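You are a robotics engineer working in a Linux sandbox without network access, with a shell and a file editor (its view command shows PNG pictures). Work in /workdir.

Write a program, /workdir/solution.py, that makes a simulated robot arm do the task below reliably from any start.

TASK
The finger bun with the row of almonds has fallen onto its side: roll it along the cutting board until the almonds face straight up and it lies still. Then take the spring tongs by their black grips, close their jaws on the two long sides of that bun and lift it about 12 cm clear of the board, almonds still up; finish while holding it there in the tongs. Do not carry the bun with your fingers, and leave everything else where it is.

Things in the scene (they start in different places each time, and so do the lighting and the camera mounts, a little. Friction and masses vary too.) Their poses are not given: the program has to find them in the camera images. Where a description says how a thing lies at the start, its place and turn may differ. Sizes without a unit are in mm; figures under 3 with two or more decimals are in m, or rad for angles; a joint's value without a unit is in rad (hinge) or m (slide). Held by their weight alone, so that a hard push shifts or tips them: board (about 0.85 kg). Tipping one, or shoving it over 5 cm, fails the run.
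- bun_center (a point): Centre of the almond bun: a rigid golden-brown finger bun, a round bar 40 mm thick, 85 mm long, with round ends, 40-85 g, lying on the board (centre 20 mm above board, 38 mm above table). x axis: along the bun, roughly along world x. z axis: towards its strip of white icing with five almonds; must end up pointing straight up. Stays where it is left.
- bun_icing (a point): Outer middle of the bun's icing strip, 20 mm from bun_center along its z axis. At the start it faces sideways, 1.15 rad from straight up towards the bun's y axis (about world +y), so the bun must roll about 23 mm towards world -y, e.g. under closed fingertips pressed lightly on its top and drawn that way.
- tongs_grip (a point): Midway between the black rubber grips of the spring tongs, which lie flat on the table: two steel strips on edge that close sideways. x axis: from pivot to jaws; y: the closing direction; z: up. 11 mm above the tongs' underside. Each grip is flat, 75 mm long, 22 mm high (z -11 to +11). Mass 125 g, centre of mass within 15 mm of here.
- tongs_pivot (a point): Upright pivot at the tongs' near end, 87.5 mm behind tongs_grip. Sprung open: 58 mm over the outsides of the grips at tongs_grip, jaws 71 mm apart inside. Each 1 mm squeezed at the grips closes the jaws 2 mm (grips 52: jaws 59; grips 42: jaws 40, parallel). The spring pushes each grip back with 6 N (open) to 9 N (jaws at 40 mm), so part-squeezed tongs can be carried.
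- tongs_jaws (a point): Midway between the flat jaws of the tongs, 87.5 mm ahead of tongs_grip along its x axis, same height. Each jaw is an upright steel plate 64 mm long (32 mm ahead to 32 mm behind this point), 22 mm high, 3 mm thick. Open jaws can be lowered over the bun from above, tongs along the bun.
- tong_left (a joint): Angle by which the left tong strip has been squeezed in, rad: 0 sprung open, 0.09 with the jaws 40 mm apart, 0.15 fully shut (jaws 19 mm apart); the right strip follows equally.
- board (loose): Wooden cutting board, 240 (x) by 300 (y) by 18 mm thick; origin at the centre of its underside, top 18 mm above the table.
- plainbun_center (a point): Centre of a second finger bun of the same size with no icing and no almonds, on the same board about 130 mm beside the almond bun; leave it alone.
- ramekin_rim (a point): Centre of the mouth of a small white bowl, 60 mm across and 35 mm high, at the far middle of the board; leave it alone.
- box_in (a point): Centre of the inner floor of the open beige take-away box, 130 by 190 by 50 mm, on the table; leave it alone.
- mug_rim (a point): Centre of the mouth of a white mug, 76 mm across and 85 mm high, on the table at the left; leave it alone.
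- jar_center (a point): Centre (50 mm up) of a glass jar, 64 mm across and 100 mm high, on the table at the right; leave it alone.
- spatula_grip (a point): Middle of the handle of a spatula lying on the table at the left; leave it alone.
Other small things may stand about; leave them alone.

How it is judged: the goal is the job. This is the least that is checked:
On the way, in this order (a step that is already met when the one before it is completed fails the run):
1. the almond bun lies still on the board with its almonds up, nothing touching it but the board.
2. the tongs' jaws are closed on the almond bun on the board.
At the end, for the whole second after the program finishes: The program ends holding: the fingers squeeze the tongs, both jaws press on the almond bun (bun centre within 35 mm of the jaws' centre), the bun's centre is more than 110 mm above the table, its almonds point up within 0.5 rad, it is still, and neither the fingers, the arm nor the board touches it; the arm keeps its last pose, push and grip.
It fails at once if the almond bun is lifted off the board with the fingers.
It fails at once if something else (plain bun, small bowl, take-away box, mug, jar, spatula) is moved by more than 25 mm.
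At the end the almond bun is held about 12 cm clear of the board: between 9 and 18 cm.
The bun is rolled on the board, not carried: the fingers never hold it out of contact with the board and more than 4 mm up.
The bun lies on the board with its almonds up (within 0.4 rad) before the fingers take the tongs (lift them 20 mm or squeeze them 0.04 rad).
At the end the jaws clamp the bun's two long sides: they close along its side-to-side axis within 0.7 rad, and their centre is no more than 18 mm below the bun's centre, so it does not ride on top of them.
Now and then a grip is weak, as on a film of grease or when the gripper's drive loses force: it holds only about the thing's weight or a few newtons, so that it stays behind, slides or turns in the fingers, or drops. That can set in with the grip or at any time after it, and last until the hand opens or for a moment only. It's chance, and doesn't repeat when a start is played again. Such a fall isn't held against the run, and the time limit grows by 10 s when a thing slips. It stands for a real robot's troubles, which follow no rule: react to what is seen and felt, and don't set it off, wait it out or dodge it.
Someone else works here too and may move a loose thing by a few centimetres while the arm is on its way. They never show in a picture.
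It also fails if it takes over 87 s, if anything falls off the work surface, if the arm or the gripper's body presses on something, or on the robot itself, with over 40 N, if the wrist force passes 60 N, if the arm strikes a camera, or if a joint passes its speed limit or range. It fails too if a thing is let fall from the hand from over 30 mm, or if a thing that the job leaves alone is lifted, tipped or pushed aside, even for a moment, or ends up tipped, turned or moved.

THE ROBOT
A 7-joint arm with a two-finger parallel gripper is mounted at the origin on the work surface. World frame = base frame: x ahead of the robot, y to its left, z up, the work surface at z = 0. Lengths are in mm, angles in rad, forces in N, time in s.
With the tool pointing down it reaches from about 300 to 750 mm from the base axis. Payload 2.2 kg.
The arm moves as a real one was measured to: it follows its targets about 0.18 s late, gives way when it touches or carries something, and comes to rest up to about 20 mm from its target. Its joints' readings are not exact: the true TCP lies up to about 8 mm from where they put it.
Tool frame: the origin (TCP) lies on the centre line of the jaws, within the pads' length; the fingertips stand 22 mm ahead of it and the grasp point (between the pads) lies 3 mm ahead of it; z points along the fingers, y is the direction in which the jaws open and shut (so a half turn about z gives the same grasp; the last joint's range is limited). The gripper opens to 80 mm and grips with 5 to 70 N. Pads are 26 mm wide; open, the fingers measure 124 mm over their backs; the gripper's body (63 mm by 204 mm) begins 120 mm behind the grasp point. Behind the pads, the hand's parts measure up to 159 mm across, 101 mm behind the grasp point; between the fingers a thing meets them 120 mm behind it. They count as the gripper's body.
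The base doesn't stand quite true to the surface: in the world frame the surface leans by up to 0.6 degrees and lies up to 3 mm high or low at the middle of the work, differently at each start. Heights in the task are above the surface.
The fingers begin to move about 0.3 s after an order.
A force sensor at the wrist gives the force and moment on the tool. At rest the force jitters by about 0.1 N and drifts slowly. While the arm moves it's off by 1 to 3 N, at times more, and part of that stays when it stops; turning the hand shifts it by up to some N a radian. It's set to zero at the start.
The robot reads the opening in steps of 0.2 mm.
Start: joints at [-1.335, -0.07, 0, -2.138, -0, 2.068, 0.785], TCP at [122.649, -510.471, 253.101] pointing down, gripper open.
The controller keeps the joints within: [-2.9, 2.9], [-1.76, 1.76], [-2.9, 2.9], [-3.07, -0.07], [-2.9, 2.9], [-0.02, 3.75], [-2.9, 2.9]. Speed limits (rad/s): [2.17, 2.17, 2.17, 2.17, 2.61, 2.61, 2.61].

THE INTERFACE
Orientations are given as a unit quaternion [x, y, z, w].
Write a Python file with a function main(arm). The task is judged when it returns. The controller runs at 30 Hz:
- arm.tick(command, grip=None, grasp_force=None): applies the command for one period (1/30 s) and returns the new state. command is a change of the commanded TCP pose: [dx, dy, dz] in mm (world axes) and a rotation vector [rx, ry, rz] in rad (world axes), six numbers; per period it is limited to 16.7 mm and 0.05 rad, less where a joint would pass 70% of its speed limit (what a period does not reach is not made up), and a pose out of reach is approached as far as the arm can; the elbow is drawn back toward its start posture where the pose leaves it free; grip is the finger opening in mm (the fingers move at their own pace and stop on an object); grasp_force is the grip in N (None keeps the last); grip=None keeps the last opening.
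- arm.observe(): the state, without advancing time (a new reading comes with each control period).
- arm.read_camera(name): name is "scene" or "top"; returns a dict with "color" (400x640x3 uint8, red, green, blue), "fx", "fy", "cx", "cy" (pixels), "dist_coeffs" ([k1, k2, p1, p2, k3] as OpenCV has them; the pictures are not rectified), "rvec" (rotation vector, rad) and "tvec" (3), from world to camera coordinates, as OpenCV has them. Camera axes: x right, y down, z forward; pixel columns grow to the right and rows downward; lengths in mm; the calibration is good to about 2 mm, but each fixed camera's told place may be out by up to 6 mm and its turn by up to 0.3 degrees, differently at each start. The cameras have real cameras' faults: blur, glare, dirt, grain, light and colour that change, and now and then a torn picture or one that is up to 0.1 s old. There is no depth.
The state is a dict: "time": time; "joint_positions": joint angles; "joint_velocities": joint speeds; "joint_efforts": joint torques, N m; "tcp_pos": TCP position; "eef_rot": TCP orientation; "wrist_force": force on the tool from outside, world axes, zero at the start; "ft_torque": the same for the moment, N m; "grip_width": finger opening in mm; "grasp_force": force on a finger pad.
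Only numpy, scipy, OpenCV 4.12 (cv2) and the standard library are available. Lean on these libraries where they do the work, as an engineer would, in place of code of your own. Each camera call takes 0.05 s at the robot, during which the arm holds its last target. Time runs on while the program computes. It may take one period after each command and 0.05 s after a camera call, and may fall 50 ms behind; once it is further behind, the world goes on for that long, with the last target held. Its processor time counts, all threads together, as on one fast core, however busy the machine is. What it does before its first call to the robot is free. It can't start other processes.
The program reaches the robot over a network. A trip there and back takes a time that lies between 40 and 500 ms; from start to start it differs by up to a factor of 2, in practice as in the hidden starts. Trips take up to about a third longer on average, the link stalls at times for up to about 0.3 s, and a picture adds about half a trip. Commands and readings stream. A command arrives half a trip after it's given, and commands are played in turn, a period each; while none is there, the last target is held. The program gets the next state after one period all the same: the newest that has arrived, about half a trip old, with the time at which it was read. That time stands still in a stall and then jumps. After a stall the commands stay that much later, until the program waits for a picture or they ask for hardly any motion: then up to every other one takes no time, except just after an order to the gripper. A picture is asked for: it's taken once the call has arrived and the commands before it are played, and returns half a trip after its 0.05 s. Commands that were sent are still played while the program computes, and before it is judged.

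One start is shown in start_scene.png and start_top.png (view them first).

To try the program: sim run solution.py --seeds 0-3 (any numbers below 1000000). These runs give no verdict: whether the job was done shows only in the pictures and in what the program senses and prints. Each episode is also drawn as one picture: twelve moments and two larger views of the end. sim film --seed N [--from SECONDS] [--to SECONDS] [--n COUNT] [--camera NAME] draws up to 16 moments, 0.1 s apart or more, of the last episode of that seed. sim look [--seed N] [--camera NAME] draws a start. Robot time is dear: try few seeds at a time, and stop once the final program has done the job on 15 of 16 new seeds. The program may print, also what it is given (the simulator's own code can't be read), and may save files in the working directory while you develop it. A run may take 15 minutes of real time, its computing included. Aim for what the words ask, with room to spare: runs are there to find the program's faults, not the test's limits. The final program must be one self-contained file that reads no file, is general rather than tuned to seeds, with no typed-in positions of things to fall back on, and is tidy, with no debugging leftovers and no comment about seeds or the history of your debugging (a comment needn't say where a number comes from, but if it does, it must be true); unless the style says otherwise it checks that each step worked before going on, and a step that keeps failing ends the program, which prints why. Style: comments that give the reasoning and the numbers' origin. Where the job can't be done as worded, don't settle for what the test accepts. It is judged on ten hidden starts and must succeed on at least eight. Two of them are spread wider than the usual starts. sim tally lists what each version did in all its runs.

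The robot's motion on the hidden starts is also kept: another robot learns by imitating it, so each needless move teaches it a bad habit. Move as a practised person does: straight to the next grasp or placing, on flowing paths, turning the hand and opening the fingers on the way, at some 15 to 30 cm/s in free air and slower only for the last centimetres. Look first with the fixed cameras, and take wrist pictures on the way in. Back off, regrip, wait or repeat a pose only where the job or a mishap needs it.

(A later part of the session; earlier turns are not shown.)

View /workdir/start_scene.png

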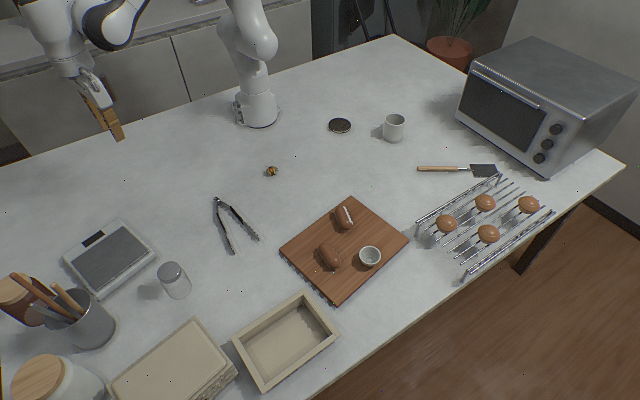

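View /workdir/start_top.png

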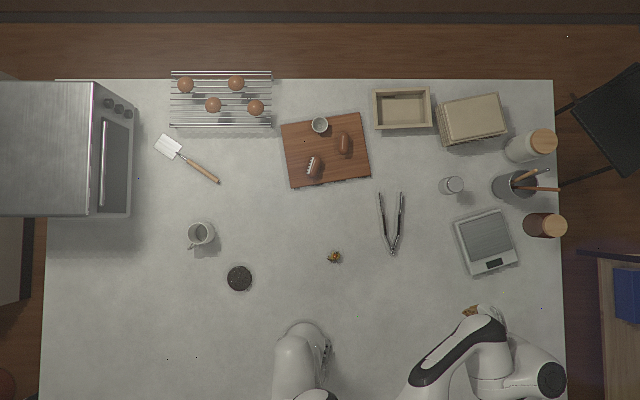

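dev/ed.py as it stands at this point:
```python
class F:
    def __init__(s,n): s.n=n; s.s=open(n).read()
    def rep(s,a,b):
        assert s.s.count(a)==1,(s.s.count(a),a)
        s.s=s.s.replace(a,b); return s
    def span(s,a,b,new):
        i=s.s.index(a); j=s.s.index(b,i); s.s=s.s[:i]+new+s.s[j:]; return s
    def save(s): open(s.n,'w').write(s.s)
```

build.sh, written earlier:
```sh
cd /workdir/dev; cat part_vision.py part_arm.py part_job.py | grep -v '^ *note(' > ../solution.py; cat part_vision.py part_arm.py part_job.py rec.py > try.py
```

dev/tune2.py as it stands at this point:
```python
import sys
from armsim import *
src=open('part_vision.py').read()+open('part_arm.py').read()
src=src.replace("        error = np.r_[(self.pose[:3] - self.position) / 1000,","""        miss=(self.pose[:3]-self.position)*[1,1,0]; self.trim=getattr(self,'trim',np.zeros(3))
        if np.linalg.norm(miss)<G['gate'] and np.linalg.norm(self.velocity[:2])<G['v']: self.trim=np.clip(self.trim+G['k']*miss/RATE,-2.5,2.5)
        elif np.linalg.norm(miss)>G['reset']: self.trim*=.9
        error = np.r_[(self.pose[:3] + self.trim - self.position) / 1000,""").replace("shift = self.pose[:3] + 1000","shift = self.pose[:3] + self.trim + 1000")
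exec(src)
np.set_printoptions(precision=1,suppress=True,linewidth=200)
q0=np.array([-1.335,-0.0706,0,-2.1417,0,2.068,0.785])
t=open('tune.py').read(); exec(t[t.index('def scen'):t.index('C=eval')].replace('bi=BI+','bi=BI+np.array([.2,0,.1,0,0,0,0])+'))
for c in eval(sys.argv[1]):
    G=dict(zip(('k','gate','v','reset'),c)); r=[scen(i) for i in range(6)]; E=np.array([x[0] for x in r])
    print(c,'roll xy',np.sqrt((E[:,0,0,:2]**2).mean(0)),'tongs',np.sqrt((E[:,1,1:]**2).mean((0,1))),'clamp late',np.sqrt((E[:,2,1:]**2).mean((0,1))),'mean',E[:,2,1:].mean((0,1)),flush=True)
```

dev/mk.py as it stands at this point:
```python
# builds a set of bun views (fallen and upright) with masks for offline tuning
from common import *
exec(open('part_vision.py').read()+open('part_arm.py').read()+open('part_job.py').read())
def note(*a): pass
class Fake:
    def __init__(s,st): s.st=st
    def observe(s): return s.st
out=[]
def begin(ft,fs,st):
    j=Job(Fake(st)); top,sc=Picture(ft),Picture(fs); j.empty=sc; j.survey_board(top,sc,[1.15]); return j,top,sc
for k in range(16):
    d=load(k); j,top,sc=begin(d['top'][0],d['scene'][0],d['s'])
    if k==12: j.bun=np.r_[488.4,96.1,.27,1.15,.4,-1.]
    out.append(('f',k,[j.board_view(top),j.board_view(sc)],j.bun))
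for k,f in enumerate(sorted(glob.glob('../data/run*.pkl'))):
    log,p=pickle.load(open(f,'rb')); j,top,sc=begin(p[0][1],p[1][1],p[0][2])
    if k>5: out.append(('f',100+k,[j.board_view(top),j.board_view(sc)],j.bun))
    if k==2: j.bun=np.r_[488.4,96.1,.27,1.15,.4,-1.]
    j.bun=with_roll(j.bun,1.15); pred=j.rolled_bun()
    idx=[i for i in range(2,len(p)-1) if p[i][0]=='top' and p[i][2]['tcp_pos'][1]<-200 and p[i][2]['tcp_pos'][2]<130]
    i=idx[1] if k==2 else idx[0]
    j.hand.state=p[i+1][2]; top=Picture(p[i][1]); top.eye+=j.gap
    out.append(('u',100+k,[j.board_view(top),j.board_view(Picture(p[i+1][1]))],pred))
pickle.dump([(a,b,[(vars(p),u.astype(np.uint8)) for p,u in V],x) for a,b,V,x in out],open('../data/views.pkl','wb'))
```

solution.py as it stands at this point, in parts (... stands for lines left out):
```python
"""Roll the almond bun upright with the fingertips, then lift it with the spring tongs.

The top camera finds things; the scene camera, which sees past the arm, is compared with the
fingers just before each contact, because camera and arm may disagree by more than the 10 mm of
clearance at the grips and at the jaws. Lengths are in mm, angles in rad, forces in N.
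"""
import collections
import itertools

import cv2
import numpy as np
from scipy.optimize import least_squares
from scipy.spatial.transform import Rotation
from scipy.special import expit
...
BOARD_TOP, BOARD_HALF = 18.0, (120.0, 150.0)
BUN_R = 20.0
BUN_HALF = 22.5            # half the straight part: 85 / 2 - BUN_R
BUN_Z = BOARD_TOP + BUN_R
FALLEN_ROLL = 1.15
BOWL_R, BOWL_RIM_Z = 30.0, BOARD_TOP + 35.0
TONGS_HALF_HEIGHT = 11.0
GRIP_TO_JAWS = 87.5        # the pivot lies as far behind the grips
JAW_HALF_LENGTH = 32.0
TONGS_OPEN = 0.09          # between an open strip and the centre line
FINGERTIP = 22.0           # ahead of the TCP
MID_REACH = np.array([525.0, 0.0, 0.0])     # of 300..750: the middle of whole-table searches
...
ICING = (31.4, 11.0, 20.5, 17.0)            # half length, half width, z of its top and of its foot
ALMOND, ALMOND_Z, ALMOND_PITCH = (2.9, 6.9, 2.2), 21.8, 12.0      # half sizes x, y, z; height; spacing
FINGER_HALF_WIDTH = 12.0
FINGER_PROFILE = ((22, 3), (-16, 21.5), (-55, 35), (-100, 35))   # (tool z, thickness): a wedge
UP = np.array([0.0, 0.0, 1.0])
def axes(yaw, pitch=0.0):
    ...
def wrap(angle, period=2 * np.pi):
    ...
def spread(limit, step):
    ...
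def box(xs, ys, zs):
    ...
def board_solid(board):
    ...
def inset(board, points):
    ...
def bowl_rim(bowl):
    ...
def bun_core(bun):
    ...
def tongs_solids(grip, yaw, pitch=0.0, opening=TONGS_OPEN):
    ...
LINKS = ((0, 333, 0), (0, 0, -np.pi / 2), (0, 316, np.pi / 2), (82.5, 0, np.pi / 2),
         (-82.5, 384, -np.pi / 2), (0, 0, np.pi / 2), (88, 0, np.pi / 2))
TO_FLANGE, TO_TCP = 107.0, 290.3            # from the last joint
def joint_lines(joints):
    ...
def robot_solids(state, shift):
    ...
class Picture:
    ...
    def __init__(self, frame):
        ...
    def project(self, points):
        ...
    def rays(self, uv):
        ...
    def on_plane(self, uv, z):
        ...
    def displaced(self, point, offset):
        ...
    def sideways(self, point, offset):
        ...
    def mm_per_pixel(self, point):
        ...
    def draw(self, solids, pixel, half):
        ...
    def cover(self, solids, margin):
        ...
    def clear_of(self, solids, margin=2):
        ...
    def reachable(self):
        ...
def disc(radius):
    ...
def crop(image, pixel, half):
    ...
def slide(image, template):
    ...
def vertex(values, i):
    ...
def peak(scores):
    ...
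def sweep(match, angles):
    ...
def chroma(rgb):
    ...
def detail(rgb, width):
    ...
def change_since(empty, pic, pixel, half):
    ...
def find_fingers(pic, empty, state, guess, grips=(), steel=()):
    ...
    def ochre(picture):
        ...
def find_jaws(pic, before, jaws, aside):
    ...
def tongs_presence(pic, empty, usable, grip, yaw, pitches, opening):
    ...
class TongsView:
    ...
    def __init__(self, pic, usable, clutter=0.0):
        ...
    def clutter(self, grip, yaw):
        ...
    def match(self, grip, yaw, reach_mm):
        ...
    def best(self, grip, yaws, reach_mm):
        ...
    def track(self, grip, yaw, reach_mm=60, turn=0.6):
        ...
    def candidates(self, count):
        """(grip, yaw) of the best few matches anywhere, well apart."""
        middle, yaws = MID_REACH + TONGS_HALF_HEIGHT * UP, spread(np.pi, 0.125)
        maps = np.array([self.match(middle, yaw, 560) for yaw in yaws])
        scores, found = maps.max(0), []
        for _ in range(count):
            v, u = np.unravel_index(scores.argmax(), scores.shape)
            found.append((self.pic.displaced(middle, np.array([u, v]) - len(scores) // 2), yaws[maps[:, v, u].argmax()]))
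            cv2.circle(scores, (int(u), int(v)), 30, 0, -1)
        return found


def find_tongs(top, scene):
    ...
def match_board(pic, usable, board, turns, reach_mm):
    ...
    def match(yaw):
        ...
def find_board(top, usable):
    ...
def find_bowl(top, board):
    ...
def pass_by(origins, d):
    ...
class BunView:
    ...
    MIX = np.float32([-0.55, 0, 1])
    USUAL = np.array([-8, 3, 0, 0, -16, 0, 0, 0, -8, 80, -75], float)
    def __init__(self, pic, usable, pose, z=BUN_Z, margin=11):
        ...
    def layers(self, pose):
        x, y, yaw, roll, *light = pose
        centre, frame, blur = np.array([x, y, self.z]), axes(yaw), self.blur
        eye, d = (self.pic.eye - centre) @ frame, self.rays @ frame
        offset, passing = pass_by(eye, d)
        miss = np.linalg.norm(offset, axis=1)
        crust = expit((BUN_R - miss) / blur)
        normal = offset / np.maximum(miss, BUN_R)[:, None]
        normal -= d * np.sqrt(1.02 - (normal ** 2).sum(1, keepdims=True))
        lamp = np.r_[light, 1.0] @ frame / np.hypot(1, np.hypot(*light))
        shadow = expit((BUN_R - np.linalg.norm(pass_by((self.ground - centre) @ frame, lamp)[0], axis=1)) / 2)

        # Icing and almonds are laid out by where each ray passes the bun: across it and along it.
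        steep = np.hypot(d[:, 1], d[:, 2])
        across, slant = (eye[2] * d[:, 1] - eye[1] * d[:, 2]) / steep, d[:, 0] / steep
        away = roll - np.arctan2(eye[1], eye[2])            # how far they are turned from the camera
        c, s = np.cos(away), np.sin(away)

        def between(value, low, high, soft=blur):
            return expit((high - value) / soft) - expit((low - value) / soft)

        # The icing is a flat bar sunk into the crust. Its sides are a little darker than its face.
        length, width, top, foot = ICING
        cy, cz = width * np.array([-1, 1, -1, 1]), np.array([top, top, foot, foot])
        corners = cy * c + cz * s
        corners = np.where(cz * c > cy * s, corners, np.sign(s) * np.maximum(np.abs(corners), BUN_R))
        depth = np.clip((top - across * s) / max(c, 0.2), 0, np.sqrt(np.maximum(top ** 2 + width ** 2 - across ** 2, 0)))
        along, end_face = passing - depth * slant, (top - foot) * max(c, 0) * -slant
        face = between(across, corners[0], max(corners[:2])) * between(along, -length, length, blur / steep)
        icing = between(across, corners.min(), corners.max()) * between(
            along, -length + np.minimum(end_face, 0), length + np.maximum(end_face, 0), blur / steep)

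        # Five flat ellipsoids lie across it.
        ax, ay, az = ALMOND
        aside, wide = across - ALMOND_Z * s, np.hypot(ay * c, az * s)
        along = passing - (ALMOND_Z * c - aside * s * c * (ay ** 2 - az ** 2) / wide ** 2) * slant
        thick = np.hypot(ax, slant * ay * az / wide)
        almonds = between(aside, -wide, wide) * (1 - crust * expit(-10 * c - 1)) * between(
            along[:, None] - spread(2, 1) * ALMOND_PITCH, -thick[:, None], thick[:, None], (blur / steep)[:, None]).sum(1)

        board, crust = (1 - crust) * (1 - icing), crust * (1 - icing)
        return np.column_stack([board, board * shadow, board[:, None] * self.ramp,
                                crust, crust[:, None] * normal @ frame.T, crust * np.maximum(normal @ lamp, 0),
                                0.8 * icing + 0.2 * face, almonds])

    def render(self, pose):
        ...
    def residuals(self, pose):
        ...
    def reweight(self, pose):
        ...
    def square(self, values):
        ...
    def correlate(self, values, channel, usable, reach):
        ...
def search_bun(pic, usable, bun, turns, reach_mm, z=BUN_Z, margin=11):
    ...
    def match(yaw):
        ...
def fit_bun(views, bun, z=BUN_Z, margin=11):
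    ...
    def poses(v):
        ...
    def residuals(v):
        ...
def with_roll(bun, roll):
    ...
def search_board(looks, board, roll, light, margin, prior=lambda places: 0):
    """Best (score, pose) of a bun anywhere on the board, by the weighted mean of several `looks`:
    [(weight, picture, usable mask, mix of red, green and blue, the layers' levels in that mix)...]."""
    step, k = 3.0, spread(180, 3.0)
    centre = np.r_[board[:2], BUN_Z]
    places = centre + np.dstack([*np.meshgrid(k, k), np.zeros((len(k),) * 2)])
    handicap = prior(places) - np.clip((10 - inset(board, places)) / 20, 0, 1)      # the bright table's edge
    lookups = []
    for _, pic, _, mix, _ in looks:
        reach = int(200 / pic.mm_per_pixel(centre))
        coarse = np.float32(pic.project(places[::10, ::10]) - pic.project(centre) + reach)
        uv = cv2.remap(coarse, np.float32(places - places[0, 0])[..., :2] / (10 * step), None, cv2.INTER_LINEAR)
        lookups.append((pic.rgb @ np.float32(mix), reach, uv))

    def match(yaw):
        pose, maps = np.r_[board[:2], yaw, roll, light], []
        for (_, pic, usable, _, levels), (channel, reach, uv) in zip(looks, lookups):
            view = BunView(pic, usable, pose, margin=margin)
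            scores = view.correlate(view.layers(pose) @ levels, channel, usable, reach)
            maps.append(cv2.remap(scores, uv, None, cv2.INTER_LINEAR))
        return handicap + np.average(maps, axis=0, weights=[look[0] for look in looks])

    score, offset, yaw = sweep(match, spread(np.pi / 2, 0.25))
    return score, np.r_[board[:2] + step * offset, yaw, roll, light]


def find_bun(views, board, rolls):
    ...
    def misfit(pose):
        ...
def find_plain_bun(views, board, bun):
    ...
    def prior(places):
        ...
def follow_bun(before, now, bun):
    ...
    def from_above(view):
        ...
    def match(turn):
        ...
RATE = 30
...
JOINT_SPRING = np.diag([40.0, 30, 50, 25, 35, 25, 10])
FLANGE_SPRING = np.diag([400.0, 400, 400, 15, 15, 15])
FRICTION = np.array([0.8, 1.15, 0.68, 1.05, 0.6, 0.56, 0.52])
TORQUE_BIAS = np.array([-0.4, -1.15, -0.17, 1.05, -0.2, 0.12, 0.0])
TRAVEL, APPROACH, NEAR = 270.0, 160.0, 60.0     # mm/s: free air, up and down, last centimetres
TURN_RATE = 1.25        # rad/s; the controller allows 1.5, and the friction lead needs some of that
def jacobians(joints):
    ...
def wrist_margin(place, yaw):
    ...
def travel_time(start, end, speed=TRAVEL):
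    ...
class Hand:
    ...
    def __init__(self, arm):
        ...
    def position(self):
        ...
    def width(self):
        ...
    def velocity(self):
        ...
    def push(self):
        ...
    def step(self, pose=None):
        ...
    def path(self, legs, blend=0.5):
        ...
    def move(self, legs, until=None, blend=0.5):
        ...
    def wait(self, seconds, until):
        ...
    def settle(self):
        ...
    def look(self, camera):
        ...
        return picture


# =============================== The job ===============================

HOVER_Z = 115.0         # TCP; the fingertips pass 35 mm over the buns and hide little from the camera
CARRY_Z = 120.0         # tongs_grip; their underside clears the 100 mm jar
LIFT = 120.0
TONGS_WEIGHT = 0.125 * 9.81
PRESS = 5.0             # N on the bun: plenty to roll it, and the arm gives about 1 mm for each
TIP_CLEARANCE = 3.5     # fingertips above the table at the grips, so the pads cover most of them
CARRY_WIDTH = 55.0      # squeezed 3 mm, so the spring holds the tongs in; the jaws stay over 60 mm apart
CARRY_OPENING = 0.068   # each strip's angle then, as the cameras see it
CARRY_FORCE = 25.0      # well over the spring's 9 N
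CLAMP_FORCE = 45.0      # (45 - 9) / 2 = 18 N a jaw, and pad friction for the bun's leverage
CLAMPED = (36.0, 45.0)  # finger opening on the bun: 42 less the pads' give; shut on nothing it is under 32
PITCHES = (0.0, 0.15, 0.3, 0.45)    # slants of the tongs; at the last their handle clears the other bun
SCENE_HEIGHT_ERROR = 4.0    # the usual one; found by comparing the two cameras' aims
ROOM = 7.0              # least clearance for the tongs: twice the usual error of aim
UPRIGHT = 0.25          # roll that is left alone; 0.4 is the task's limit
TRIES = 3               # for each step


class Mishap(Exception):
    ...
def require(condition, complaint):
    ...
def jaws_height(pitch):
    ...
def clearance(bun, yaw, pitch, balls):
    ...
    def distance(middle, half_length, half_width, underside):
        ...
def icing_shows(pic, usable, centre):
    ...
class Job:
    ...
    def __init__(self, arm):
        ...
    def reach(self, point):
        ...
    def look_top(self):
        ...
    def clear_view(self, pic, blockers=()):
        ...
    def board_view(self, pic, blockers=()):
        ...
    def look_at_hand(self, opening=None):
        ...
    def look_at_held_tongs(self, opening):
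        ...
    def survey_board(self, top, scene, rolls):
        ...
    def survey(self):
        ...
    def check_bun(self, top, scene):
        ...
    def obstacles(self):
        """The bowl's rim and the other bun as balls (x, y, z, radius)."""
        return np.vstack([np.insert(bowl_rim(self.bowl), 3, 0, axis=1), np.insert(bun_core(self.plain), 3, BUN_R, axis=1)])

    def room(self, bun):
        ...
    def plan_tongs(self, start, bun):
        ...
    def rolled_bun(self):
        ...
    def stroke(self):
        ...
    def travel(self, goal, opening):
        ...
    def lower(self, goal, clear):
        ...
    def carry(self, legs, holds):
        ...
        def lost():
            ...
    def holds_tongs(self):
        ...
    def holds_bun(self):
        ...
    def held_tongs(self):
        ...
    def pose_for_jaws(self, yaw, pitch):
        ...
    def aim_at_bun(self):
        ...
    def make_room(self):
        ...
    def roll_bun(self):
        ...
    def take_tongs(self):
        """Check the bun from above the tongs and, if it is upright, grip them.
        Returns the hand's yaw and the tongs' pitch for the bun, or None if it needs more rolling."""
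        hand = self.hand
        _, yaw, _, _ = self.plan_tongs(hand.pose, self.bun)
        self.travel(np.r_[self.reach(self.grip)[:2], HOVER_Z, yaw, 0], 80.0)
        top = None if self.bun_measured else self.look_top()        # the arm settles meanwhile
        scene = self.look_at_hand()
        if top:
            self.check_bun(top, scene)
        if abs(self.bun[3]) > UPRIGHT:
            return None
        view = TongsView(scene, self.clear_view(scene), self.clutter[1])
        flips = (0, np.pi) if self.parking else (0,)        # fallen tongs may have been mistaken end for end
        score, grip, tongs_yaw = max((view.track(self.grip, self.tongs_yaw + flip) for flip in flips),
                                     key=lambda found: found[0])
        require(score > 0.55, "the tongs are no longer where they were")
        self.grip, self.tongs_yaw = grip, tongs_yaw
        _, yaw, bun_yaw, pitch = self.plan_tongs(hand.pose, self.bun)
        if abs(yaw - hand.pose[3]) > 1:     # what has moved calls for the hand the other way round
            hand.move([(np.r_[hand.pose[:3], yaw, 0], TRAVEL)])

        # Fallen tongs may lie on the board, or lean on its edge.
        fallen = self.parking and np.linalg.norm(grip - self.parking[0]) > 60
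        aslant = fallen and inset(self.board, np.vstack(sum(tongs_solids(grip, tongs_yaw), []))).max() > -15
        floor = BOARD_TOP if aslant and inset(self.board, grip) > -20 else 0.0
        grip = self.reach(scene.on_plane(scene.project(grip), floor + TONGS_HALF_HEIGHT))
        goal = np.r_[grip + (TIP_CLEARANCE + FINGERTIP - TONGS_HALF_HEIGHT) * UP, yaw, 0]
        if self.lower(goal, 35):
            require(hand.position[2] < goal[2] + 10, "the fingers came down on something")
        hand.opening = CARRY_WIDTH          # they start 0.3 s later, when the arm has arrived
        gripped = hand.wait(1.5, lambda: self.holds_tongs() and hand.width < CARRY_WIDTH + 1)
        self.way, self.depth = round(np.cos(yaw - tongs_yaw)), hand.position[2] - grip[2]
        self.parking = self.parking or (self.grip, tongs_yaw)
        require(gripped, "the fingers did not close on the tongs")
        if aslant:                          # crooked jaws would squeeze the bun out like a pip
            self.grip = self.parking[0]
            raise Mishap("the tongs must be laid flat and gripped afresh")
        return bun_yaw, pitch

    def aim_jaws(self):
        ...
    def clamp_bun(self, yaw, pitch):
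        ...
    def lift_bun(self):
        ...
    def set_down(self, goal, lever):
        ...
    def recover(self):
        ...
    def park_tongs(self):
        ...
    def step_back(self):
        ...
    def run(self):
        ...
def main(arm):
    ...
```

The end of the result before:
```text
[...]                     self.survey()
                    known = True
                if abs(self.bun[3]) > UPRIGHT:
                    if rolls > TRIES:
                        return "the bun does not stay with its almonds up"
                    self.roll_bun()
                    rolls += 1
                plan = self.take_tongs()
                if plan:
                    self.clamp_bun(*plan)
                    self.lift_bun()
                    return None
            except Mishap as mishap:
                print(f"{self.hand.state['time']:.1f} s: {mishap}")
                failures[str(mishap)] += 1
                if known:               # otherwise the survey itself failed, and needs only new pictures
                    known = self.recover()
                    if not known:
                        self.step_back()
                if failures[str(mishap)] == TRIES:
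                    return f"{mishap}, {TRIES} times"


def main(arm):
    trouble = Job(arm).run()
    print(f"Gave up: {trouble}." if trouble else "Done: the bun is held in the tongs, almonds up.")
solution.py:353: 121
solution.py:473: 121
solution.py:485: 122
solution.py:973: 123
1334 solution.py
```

```bash
cd /workdir/dev; python3 - <<'E'
from ed import F
f=F('part_vision.py')
f.span('The top camera finds things;','"""\nimport','''Both fixed cameras find things at the start. Camera and arm may disagree by more than the 10 mm of
clearance at the grips and at the jaws, so just before each contact the scene camera, which sees
past the arm, is compared with the fingers. Where the roll would leave no room for a jaw, the bun
is first slid aside on the board. Every step is checked; after a mishap the tongs are put down, the
scene is looked at again and the job goes on from there.

Lengths are in mm, angles in rad, forces in N. Match scores are at most 1; each threshold on one
lies between what true and false matches score in these cameras' pictures.
''')
f.rep("            found.append((self.pic.displaced(middle, np.array([u, v]) - len(scores) // 2), yaws[maps[:, v, u].argmax()]))\n","            grip = self.pic.displaced(middle, np.array([u, v]) - len(scores) // 2)\n            found.append((grip, yaws[maps[:, v, u].argmax()]))\n")
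f.rep("        depth = np.clip((top - across * s) / max(c, 0.2), 0, np.sqrt(np.maximum(top ** 2 + width ** 2 - across ** 2, 0)))\n","        deepest = np.sqrt(np.maximum(top ** 2 + width ** 2 - across ** 2, 0))\n        depth = np.clip((top - across * s) / max(c, 0.2), 0, deepest)\n")
f.rep("""        almonds = between(aside, -wide, wide) * (1 - crust * expit(-10 * c - 1)) * between(
            along[:, None] - spread(2, 1) * ALMOND_PITCH, -thick[:, None], thick[:, None], (blur / steep)[:, None]).sum(1)
""","""        row = between(along - ALMOND_PITCH * spread(2, 1)[:, None], -thick, thick, blur / steep).sum(0)
        almonds = row * between(aside, -wide, wide) * (1 - crust * expit(-10 * c - 1))
""")
f.rep("np.clip((10 - inset(board, places)) / 20, 0, 1)      # the bright table's edge","np.clip((10 - inset(board, places)) / 20, 0, 1)      # edges mimic icing")
f.save()
f=F('part_job.py')
f.rep("        return np.vstack([np.insert(bowl_rim(self.bowl), 3, 0, axis=1), np.insert(bun_core(self.plain), 3, BUN_R, axis=1)])","        return np.vstack([np.insert(bowl_rim(self.bowl), 3, 0, axis=1),\n                          np.insert(bun_core(self.plain), 3, BUN_R, axis=1)])")
f.rep("        if top:\n","        if top is not None:\n")
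f.rep("# slants of the tongs; at the last their handle clears the other bun","# slants of the tongs, up to where the handle can pass over a bun")
f.rep("SCENE_HEIGHT_ERROR = 4.0    # the usual one; found by comparing the two cameras' aims","SCENE_HEIGHT_ERROR = 4.0            # its aim is usually off as if by this much, judged by the top camera's")
f.rep("LIFT = 120.0\n","LIFT = 120.0            # the task's 12 cm\n")
f.rep("        # Fallen tongs may lie on the board, or lean on its edge.\n","        # Fallen tongs may lie on the board, or lean on its edge (15 mm allow for their slant).\n")
f.save()
E
sh build.sh; cd ..; awk 'length>120{print FILENAME":"FNR": "length}' solution.py; grep -n -i 'seed\|note(\|VOTES\|CAP\b' solution.py; python3 - <<'E'
import ast,re
s=open('solution.py').read(); t=ast.parse(s)
names=set()
for n in ast.walk(t):
    if isinstance(n,(ast.FunctionDef,ast.ClassDef)): names.add(n.name)
    if isinstance(n,ast.Name) and isinstance(n.ctx,ast.Store): names.add(n.id)
    if isinstance(n,ast.Attribute) and isinstance(n.ctx,ast.Store): names.add(n.attr)
print([n for n in names if len(re.findall(r'\b'+n+r'\b',s))<2])
for f in ast.walk(t):
    if isinstance(f,ast.FunctionDef):
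        st={n.id for n in ast.walk(f) if isinstance(n,ast.Name) and isinstance(n.ctx,ast.Store)}|{a.arg for a in f.args.args}; ld={n.id for n in ast.walk(f) if isinstance(n,ast.Name) and isinstance(n.ctx,ast.Load)}
        if st-ld-{'_'}: print(f.name,st-ld-{'_'})
E
wc -l solution.py; sim run solution.py --seeds 100-103
```

```text
367:    votes = []
370:        votes.append(((score + scene.best(grip, [yaw], 30)[0]) / 2, grip, yaw))
371:    _, grip, yaw = max(votes, key=lambda vote: vote[0])
582:    handicap = prior(places) - np.clip((10 - inset(board, places)) / 20, 0, 1)      # edges mimic icing
596:        return handicap + np.average(maps, axis=0, weights=[look[0] for look in looks])
['main']
1342 solution.py
seed 100: ran (26.41 s, 1.07 s of it while the program computed)
  peaks (forces smoothed over 0.04 s; joint_speed as a share of its limit): {'wrist_N': 4.84, 'joint_speed': 0.52}
  printed:
    Done: the bun is held in the tongs, almonds up.
seed 101: ran (21.7 s, 1.07 s of it while the program computed)
  peaks (forces smoothed over 0.04 s; joint_speed as a share of its limit): {'wrist_N': 6.32, 'joint_speed': 0.64}
  printed:
    Done: the bun is held in the tongs, almonds up.
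seed 102: ran (23.36 s, 1.11 s of it while the program computed)
  peaks (forces smoothed over 0.04 s; joint_speed as a share of its limit): {'wrist_N': 5.18, 'joint_speed': 0.41}; upsets: ['tongs was moved 26 mm at 5.6 s']
  printed:
    Done: the bun is held in the tongs, almonds up.
seed 103: ran (23.61 s, 1.12 s of it while the program computed)
  peaks (forces smoothed over 0.04 s; joint_speed as a share of its limit): {'wrist_N': 7.82, 'joint_speed': 0.6}; upsets: ['tongs was moved 18 mm at 9.9 s']
  printed:
    Done: the bun is held in the tongs, almonds up.
seed 100 drawn, picture: /workdir/pics/film_83_100.png
seed 101 drawn, picture: /workdir/pics/film_83_101.png
seed 102 drawn, picture: /workdir/pics/film_83_102.png
seed 103 drawn, picture: /workdir/pics/film_83_103.png
4 run
```

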